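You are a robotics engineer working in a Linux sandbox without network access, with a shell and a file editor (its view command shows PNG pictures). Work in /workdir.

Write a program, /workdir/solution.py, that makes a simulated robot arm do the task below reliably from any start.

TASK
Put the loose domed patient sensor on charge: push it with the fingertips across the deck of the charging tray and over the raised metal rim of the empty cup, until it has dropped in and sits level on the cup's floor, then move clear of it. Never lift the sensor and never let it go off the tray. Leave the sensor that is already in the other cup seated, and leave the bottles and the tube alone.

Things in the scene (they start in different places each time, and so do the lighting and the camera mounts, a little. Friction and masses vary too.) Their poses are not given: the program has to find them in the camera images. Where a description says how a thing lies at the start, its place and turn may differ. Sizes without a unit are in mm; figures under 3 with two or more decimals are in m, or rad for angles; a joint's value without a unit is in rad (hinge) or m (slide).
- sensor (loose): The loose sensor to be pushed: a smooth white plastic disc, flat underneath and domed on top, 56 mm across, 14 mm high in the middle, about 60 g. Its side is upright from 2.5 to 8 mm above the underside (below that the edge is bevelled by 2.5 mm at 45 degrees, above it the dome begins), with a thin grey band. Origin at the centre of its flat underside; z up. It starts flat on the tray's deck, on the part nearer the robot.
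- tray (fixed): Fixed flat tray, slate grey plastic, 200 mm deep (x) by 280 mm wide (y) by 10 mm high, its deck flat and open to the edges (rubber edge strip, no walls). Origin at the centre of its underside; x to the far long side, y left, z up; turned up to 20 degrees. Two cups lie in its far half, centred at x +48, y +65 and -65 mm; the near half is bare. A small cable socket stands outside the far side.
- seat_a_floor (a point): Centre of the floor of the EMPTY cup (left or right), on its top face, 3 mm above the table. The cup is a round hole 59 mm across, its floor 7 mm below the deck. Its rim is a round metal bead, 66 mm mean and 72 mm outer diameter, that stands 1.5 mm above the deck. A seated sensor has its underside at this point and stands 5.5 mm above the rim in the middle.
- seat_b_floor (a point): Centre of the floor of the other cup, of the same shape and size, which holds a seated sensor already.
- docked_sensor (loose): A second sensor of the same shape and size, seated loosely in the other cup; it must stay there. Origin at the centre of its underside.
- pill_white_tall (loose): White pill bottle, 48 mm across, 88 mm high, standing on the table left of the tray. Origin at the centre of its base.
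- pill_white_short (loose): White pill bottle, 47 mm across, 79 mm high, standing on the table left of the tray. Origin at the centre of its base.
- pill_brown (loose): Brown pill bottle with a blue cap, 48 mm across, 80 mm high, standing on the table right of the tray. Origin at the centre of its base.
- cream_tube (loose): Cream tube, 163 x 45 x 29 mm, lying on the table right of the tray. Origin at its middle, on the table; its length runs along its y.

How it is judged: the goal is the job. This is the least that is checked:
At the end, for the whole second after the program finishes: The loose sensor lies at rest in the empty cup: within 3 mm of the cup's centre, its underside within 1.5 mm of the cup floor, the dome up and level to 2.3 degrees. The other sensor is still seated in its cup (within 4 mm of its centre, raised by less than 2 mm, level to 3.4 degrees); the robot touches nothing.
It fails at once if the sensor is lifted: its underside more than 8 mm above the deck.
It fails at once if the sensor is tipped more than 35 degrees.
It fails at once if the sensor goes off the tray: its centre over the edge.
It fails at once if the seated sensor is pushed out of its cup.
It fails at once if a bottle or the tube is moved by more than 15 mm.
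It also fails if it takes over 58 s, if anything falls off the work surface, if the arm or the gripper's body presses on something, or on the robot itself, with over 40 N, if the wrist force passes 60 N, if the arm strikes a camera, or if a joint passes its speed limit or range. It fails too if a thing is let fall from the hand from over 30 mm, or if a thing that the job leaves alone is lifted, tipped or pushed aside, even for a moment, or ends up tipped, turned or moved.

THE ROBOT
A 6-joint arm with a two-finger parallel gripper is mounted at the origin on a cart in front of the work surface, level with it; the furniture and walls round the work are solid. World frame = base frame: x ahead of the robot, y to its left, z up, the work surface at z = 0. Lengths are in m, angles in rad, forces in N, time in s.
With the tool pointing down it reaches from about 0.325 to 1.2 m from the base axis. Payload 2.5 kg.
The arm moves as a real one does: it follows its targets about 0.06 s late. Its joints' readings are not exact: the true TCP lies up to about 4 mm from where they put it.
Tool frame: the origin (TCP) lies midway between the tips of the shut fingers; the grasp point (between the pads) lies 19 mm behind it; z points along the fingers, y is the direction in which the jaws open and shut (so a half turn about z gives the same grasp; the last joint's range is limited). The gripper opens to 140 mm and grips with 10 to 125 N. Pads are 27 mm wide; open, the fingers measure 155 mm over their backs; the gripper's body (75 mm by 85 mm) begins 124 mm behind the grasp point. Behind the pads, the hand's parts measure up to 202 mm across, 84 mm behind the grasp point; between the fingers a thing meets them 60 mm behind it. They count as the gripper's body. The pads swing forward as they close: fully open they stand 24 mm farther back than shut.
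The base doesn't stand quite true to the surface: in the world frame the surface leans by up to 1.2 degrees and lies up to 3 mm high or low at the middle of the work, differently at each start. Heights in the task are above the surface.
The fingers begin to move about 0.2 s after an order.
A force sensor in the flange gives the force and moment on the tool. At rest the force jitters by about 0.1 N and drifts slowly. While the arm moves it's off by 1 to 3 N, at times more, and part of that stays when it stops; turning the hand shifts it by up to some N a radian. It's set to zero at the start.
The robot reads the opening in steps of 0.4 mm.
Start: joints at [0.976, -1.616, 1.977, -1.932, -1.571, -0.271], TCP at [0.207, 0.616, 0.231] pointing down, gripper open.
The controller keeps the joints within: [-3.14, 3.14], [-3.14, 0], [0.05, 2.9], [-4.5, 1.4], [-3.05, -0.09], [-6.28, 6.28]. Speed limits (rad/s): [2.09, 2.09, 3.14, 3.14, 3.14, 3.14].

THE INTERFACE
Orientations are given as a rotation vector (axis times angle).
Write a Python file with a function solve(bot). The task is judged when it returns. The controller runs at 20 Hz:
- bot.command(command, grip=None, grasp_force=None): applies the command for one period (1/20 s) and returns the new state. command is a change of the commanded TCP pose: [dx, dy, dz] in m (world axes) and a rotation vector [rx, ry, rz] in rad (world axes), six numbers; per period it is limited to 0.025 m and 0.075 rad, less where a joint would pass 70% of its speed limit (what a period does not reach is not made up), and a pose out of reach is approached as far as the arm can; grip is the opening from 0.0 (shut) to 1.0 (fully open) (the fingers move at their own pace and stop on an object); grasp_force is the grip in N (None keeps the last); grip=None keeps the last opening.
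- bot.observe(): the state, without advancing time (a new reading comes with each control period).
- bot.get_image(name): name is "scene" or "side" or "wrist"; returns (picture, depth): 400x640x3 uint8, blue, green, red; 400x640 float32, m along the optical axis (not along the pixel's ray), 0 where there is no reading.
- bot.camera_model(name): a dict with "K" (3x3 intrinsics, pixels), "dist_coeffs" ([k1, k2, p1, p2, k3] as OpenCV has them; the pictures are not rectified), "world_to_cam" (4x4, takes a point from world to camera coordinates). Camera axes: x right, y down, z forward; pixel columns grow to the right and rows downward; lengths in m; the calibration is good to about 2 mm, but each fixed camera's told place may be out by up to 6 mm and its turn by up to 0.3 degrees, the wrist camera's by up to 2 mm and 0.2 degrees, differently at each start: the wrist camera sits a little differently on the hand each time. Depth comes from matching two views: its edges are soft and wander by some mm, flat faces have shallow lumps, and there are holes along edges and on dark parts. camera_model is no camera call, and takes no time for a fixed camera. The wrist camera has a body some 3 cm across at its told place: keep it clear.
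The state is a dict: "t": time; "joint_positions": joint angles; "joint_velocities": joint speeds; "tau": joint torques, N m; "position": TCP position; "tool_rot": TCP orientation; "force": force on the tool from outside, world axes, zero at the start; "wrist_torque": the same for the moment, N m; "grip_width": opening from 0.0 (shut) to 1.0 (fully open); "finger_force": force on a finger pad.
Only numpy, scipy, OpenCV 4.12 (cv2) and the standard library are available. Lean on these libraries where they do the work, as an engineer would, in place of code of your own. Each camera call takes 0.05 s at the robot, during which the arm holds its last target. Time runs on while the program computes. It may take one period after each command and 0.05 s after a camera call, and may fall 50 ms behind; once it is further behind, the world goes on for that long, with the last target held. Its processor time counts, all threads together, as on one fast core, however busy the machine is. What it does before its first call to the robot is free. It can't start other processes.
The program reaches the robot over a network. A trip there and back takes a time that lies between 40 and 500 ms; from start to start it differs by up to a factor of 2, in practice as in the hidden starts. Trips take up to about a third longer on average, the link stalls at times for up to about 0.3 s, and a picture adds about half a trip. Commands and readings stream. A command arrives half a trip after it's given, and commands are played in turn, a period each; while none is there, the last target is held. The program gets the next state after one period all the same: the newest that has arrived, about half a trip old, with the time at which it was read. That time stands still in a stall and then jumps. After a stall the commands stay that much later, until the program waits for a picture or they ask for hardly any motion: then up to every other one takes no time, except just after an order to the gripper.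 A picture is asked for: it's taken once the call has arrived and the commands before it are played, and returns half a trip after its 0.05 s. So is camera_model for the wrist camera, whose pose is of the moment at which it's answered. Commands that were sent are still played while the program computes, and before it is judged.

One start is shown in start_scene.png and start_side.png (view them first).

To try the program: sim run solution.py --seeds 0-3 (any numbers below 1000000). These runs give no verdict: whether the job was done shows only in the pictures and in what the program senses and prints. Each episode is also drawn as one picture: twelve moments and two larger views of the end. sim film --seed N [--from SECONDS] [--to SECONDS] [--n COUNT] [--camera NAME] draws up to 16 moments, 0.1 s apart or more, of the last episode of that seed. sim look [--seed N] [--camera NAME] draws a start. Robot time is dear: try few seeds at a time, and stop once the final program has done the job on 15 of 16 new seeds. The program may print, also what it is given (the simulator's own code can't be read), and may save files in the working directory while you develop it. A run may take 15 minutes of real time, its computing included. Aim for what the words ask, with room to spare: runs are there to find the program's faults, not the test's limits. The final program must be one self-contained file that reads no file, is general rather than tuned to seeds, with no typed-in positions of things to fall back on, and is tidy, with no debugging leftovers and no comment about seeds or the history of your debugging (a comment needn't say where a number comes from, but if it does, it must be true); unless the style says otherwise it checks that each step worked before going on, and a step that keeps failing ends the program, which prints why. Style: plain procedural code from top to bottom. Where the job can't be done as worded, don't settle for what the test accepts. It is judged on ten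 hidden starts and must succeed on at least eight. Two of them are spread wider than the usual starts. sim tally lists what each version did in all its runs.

View /workdir/start_scene.png

View /workdir/start_side.png

```bash
cd /workdir; ls -la; sim --help; sim run --help; sim look --help; sim film --help; nproc; python3 -c "import cv2,scipy,sys;print(cv2.__version__,scipy.__version__,sys.version)"; python3 -c "import matplotlib"
```

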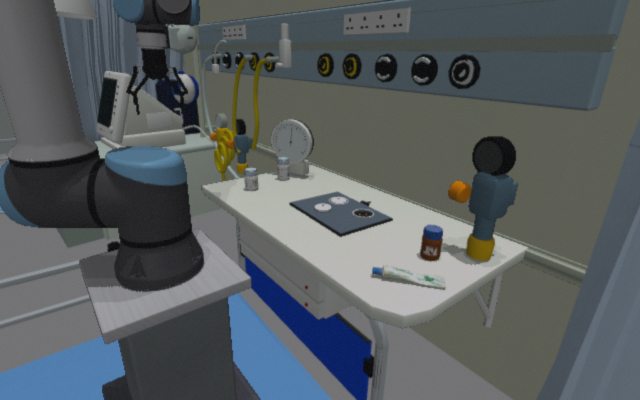

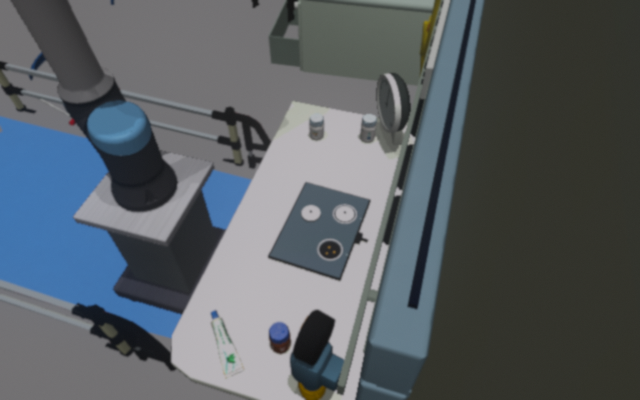

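```text
total 620
drwxr-xr-x  3 agent agent   4096 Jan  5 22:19 .
drwxr-xr-x 23 root  root    4096 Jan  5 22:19 ..
drwxr-xr-x  2 agent agent   4096 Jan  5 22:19 pics
-rw-r--r--  1 agent agent 344339 Jan  1  1970 start_scene.png
-rw-r--r--  1 agent agent 273466 Jan  1  1970 start_side.png
usage: sim [-h] {run,look,film,tally} ...

positional arguments:
  {run,look,film,tally}

options:
  -h, --help            show this help message and exit
usage: sim run [-h] [--seeds SEEDS] [--film] program

positional arguments:
  program

options:
  -h, --help     show this help message and exit
  --seeds SEEDS
  --film
usage: sim look [-h] [--seed SEED] [--camera CAMERA]

options:
  -h, --help       show this help message and exit
  --seed SEED
  --camera CAMERA
usage: sim film [-h] [--seed SEED] [--from START] [--to STOP] [--n N]
                [--camera CAMERA]

options:
  -h, --help       show this help message and exit
  --seed SEED
  --from START
  --to STOP
  --n N
  --camera CAMERA
4
4.12.0 1.16.1 3.13.15 (main, Aug  5 2026, 12:25:43) [GCC 15.3.0]
Traceback (most recent call last):
  File "<string>", line 1, in <module>
    import matplotlib
ModuleNotFoundError: No module named 'matplotlib'
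```

```bash
cd /workdir; cat > probe.py <<'E'
import numpy as np, pickle
def solve(bot):
    np.set_printoptions(precision=4,suppress=True)
    s=bot.observe(); print(s)
    D={'s':s}
    for n in ('scene','side','wrist'):
        D[n]=(bot.get_image(n),bot.camera_model(n)); print(n,D[n][1],bot.observe()['t'])
    pickle.dump(D,open('p0.pkl','wb'))
E
sim run probe.py --seeds 0; sim look --seed 1 --camera wrist; sim look --seed 2 --camera side; sim look --seed 3; ls pics .
```

```text
seed 0: ran (2.02 s)
  peaks (forces smoothed over 0.04 s; joint_speed as a share of its limit): {'wrist_N': 0.04, 'joint_speed': 0.0}
  printed:
    {'t': 0.0, 'joint_positions': array([ 0.976 , -1.6163,  1.9774, -1.9319, -1.5708, -0.271 ]), 'joint_velocities': array([ 0.0009, -0.0007, -0.0017, -0.0006, -0.0015,  0.0002]), 'tau': array([  0.0308, -40.6028, -44.6156,  -4.2519,  -0.0105,   0.0023]), 'position': array([0.2068, 0.6162, 0.2312]), 'tool_rot': array([ 2.5505,  1.8343, -0.    ]), 'force': array([0., 0., 0.]), 'wrist_torque': array([-0.    , -0.0006,  0.0003]), 'finger_force': 0.0, 'grip_width': 0.9995999999999998}
    scene {'K': array([[367.6078,   0.    , 324.6385],
           [  0.    , 367.6078, 196.7158],
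           [  0.    ,   0.    ,   1.    ]]), 'dist_coeffs': array([0.001, 0.   , 0.   , 0.   , 0.   ]), 'world_to_cam': array([[ 0.7706, -0.6361, -0.0379, -0.3662],
           [-0.2577, -0.2566, -0.9316,  0.1711],
           [ 0.5829,  0.7277, -0.3616,  0.8818],
           [ 0.    ,  0.    ,  0.    ,  1.    ]])} 0.15
    side {'K': array([[469.8618,   0.    , 314.2647],
           [  0.    , 469.8618, 202.7388],
           [  0.    ,   0.    ,   1.    ]]), 'dist_coeffs': array([0.0303, 0.    , 0.    , 0.    , 0.    ]), 'world_to_cam': array([[ 0.9553,  0.2954, -0.0117, -0.4751],
           [ 0.2259, -0.755 , -0.6156, -0.0689],
           [-0.1907,  0.5854, -0.788 ,  1.4241],
           [ 0.    ,  0.    ,  0.    ,  1.    ]])} 0.375
    wrist {'K': array([[286.218 ,   0.    , 315.9344],
           [  0.    , 286.218 , 200.0213],
           [  0.    ,   0.    ,   1.    ]]), 'dist_coeffs': array([-0.0411,  0.    ,  0.    ,  0.    ,  0.    ]), 'world_to_cam': array([[ 0.9482, -0.3178,  0.0003,  0.0126],
           [-0.3105, -0.9261,  0.2142,  0.6068],
           [-0.0678, -0.2032, -0.9768,  0.5989],
           [ 0.    ,  0.    ,  0.    ,  1.    ]])} 0.675
1 run
picture: /workdir/pics/look_1.png
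picture: /workdir/pics/look_2.png
picture: /workdir/pics/look_3.png
.:
p0.pkl
pics
probe.py
start_scene.png
start_side.png

pics:
look_1.png
look_2.png
look_3.png
```

View /workdir/pics/look_1.png

View /workdir/pics/look_2.png

View /workdir/pics/look_3.png

```bash
cd /workdir; cat > v.py <<'E'
import numpy as np,pickle,cv2
from scipy.spatial.transform import Rotation as R
np.set_printoptions(precision=4,suppress=True)
D=pickle.load(open('p0.pkl','rb'))
def cloud(im,d,c):
    v,u=np.mgrid[:400,:640]
    n=cv2.undistortPoints(np.stack([u,v],-1).reshape(-1,1,2).astype(np.float32),c['K'],c['dist_coeffs']).reshape(400,640,2)
    P=np.dstack([n*d[...,None],d]);T=np.linalg.inv(c['world_to_cam'])
    return P@T[:3,:3].T+T[:3,3]
out=[]
for n in('scene','side'):
    (im,d),c=D[n];P=cloud(im,d,c);print(n,np.linalg.inv(c['world_to_cam'])[:3,3])
    m=(d>0)&(P[...,2]>-.1);p=P[m];col=im[m];o=np.argsort(p[:,2]);p=p[o];col=col[o]
    A=np.zeros((500,700,3),np.uint8);H=A.copy()
    i=((1.3-p[:,0])/.003).astype(int);j=((1.05-p[:,1])/.003).astype(int);k=(i>=0)&(i<500)&(j>=0)&(j<700)
    A[i[k],j[k]]=col[k];H[i[k],j[k]]=cv2.applyColorMap(np.clip(p[k,2]*300+30,0,255).astype(np.uint8),cv2.COLORMAP_JET)[:,0]
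    out.append(np.hstack([A,H]))
    for z in np.arange(0.03,1,.05):
        q=p[(abs(p[:,1])<.25)&(p[:,0]>.4)&(p[:,2]>z)&(p[:,2]<z+.05)]
        if len(q):print(round(z,2),np.percentile(q[:,0],1))
cv2.imwrite('pics/a.png',np.vstack(out))
s=D['s'];T=np.eye(4);T[:3,:3]=R.from_rotvec(s['tool_rot']).as_matrix();T[:3,3]=s['position']
print(T,np.linalg.inv(T)@np.linalg.inv(D['wrist'][1]['world_to_cam']))
E
python3 v.py
```

View /workdir/pics/a.png

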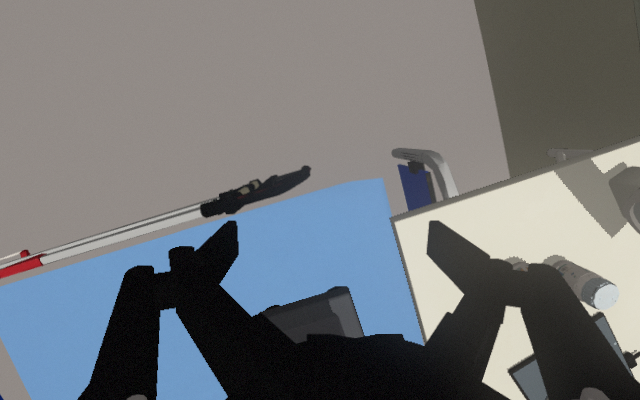

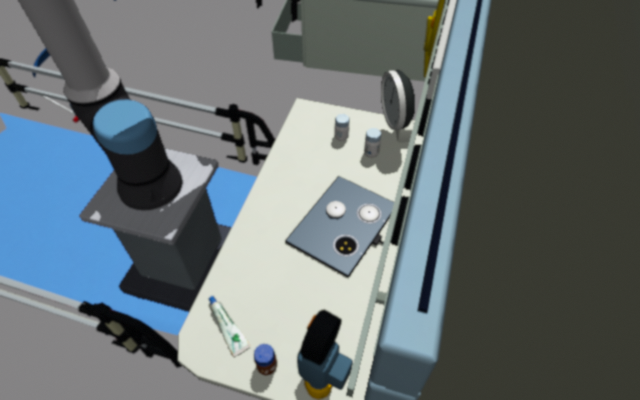

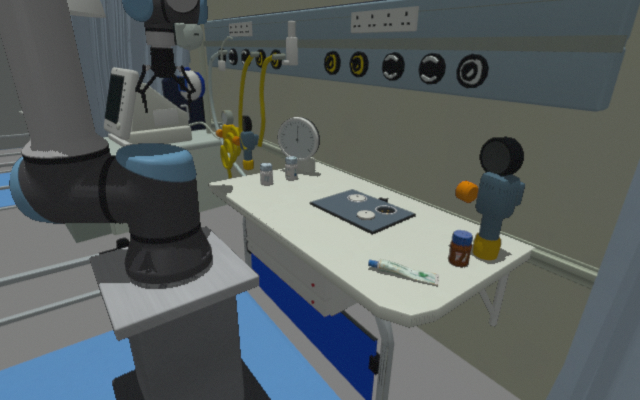

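```text
scene [-0.1877 -0.8307  0.4644]
0.03 0.461398209429457
0.08 0.8176325280003515
0.13 0.8192861855862582
0.18 0.8203497280491793
0.23 0.8199067070187234
0.28 0.8199116816889798
0.33 0.7977948620730756
0.38 0.7433775855542283
0.43 0.7432981294199928
0.48 0.7388726741592081
0.53 0.7446596059901928
0.58 0.7494391536383912
0.63 0.7617938962779993
side [ 0.741  -0.7454  1.0741]
0.03 0.4662790046921926
0.08 0.7347726897968084
0.13 0.7336350942399159
0.18 0.7345249415536094
0.23 0.7352797335957623
0.28 0.736875667444911
0.33 0.7376300374341981
0.38 0.7378196455412679
0.43 0.7391890345451939
0.48 0.7404536302248376
0.53 0.7423536350900383
0.58 0.7488068330034672
0.63 0.764556384603453
0.68 0.8227589827988931
0.73 0.8225922762800022
0.78 0.8245565704834864
[[ 0.3182  0.948  -0.      0.2068]
 [ 0.948  -0.3182 -0.      0.6162]
 [-0.      0.     -1.      0.2312]
 [ 0.      0.      0.      1.    ]] [[ 0.0004 -0.9768 -0.2142  0.071 ]
 [ 1.      0.0003  0.0004 -0.0131]
 [-0.0003 -0.2142  0.9768 -0.2238]
 [ 0.      0.      0.      1.    ]]
```

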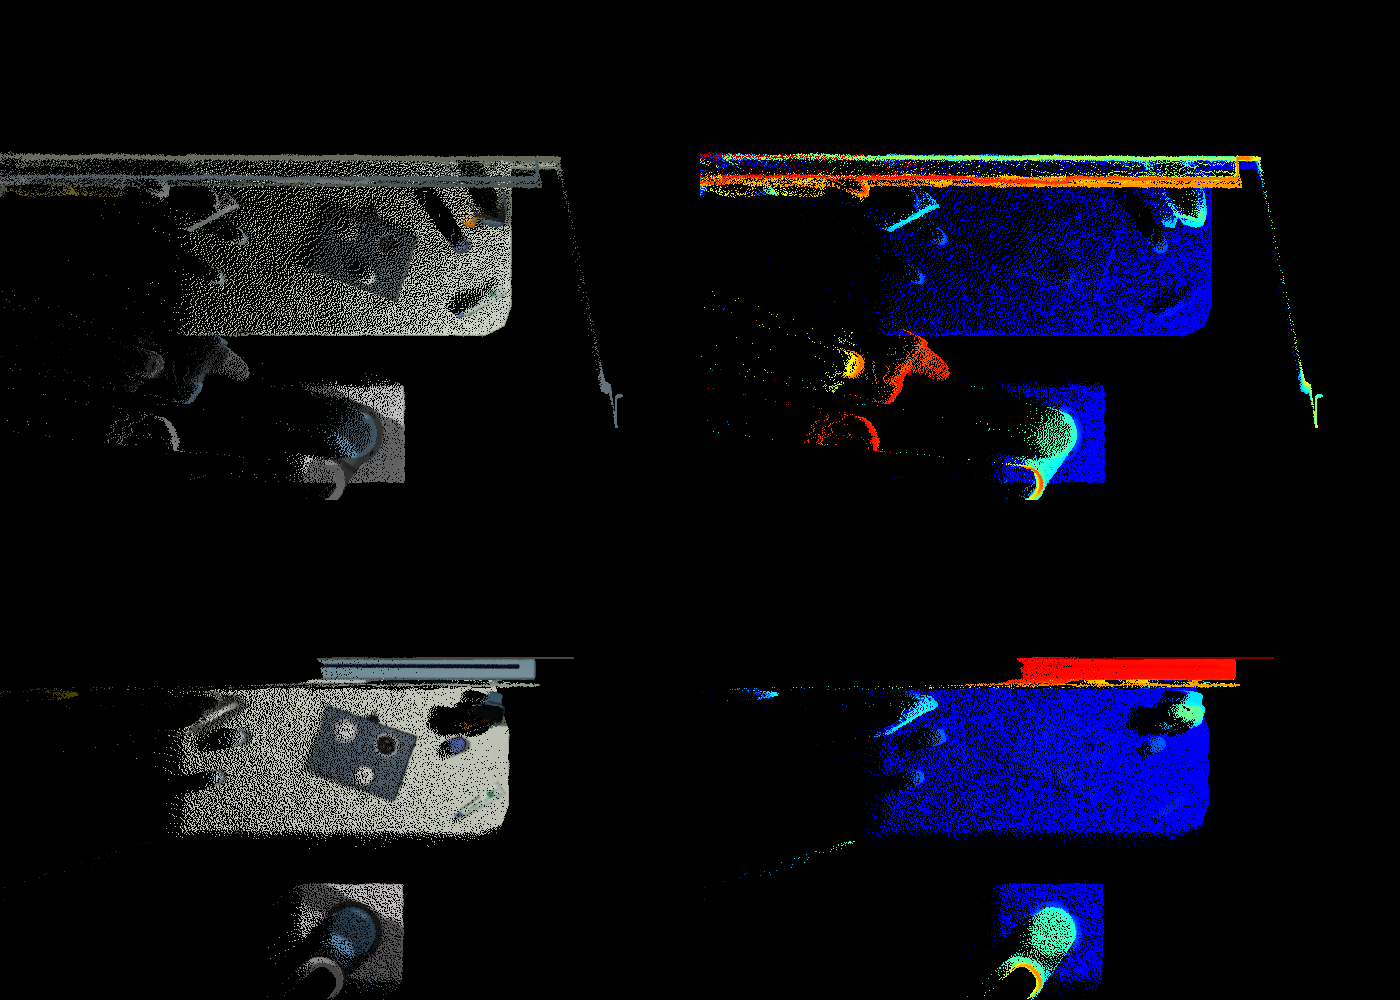

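```bash
cd /workdir; cat > probe.py <<'E'
import numpy as np, pickle
from scipy.spatial.transform import Rotation as R
def down(y): return R.from_euler('z',y)*R.from_euler('x',np.pi)
def solve(bot):
    np.set_printoptions(precision=4,suppress=True,linewidth=150)
    s=bot.observe(); C=[s['position'].copy(),R.from_rotvec(s['tool_rot'])];D=[]
    def move(p,r,v=.3,grip=None):
        dp=np.array(p)-C[0];dr=(r*C[1].inv()).as_rotvec()
        n=int(max(np.linalg.norm(dp)/v,np.linalg.norm(dr)/.7,.4)*20)+1
        for w in np.diff((1-np.cos(np.linspace(0,np.pi,n+1)))/2): bot.command(np.r_[dp,dr]*w,grip)
        C[:]=np.array(p),r
        for i in range(5):bot.command(np.zeros(6))
    def snap():
        t=bot.observe()['t'];im=bot.get_image('wrist');s=bot.observe();c=bot.camera_model('wrist');D.append((im,c,s))
        T=np.eye(4);T[:3,:3]=R.from_rotvec(s['tool_rot']).as_matrix();T[:3,3]=s['position']
        print(t,s['t'],bot.observe()['t'],s['position']-C[0],s['force'],s['grip_width'],(np.linalg.inv(T)@np.linalg.inv(c['world_to_cam']))[:3,2:].T.ravel())
    snap()
    move([.48,-.03,.23],down(0));move([.48,-.03,.11],down(0));snap()
    move([.48,-.03,.05],down(0));snap()
    move([.46,-.11,.05],down(0),.05,grip=.21);snap()
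    move([.46,-.11,.02],down(0),.05);snap()
    f0=bot.observe()['force']
    for i in range(40):
        bot.command([0,0,-.0005,0,0,0]);C[0][2]-=.0005
        for k in range(3):bot.command(np.zeros(6))
        bot.camera_model('wrist');s=bot.observe();print(s['t'],C[0][2],s['position'],s['force']-f0,s['finger_force'])
        if s['force'][2]-f0[2]>15:break
    snap()
    move([.46,-.11,.04],down(0))
    pickle.dump(D,open('p1.pkl','wb'))
E
sim run probe.py --seeds 0; python3 -c "
import pickle,cv2,numpy as np
exec(open('v.py').read().split('out=[]')[0])
D=pickle.load(open('p1.pkl','rb'))
o=[]
for (im,d),c,s in [D[1],D[2],D[5]]:
    P=cloud(im,d,c);h=cv2.applyColorMap(np.clip(P[...,2]*7000+50,0,255).astype(np.uint8),2);h[d==0]=0;o.append(np.hstack([im,h]))
cv2.imwrite('pics/a.png',np.vstack(o))"
```

View /workdir/pics/a.png

```text
seed 0: ran (18.08 s)
  peaks (forces smoothed over 0.04 s; joint_speed as a share of its limit): {'wrist_N': 30.71, 'joint_speed': 0.54}
  printed:
    0.0 0.15 0.2583 [-0.  0.  0.] [-0.0269  0.1161 -0.1243] 0.9995999999999998 [-0.2142  0.0003  0.9768  0.071  -0.0131 -0.2238]
    3.5583 3.7667 3.875 [-0.  0. -0.] [ 3.4153 -3.8117 -0.3114] 0.9995999999999998 [-0.2142  0.0004  0.9768  0.071  -0.0131 -0.2238]
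    4.5667 4.7833 4.8833 [-0.  0. -0.] [ 3.616  -4.0561  0.0514] 0.9995999999999998 [-0.2142  0.0004  0.9768  0.071  -0.0131 -0.2238]
    6.7833 6.9833 7.075 [0. 0. 0.] [ 3.6301 -3.3392 -0.0917] 0.20999999999999996 [-0.2142  0.0003  0.9768  0.071  -0.0131 -0.2238]
    7.9833 8.1833 8.275 [0. 0. 0.] [ 4.1495 -4.0626  0.2772] 0.20999999999999996 [-0.2142  0.0004  0.9768  0.071  -0.0131 -0.2238]
    8.575 0.0195 [ 0.46   -0.11    0.0195] [-0.1157 -0.3161  0.1451] 0.0
    8.875 0.019 [ 0.46  -0.11   0.019] [-0.0885 -0.388  -0.1812] 0.0
    9.1833 0.0185 [ 0.46   -0.11    0.0185] [-0.5269 -0.3278  0.1419] 0.0
    9.525 0.018 [ 0.46  -0.11   0.018] [-0.2379 -0.3299 -0.1787] 0.0
    9.8417 0.017499999999999998 [ 0.46   -0.11    0.0175] [-0.3259 -0.7468  0.0785] 0.0
    10.15 0.016999999999999998 [ 0.46  -0.11   0.017] [-0.426  -0.3858 -0.183 ] 0.0
    10.4667 0.016499999999999997 [ 0.46   -0.11    0.0165] [-0.2975 -0.0962  0.319 ] 0.0
    10.7667 0.015999999999999997 [ 0.46  -0.11   0.016] [-0.5113 -0.1858  0.4178] 0.0
    11.0667 0.015499999999999996 [ 0.46   -0.11    0.0155] [-0.302  -0.1002 -0.1027] 0.0
    11.3667 0.014999999999999996 [ 0.46  -0.11   0.015] [-0.895  -0.3452 -0.0551] 0.0
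    11.675 0.014499999999999996 [ 0.46   -0.11    0.0145] [-0.7289 -0.6512 -0.0659] 0.0
    12.0 0.013999999999999995 [ 0.46  -0.11   0.014] [-0.3093 -0.1696 -0.0056] 0.0
    12.3167 0.013499999999999995 [ 0.46   -0.11    0.0135] [-0.3404 -0.1322 -0.3662] 0.0
    12.6167 0.012999999999999994 [ 0.46  -0.11   0.013] [-0.0607 -0.1064  0.0785] 0.0
    12.9167 0.012499999999999994 [ 0.46   -0.11    0.0125] [-0.1599 -0.13   -0.1172] 0.0
    13.2167 0.011999999999999993 [ 0.46  -0.11   0.012] [-0.1853 -0.059   0.1621] 0.0
    13.5167 0.011499999999999993 [ 0.46   -0.11    0.0115] [-0.4108  0.2584  0.2628] 0.0
    13.825 0.010999999999999992 [ 0.46  -0.11   0.011] [-0.314   0.09    0.1494] 0.0
    14.1167 0.010499999999999992 [ 0.46   -0.11    0.0105] [-0.1081 -0.1769  0.133 ] 0.0
    14.425 0.009999999999999992 [ 0.46 -0.11  0.01] [-0.375   0.046  -0.1225] 0.0
    14.725 0.009499999999999991 [ 0.46   -0.11    0.0095] [-0.4021 -0.1229 -0.2272] 0.0
    15.05 0.00899999999999999 [ 0.46  -0.11   0.009] [-0.1795 -0.233  -0.0267] 0.0
    15.3583 0.00849999999999999 [ 0.4601 -0.1101  0.0087] [-4.1822  1.671   9.4591] 4.756485250691185
    15.6667 0.00799999999999999 [ 0.4602 -0.1102  0.0085] [-12.2491   5.5037  27.2456] 13.704064405756071
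    15.6667 15.85 15.9583 [ 0.0002 -0.0002  0.0005] [-7.7453  1.8314 27.0827] 0.20999999999999996 [-0.2142  0.0004  0.9768  0.071  -0.0131 -0.2238]
seed 0 drawn, picture: /workdir/pics/film_2_0.png
1 run
```

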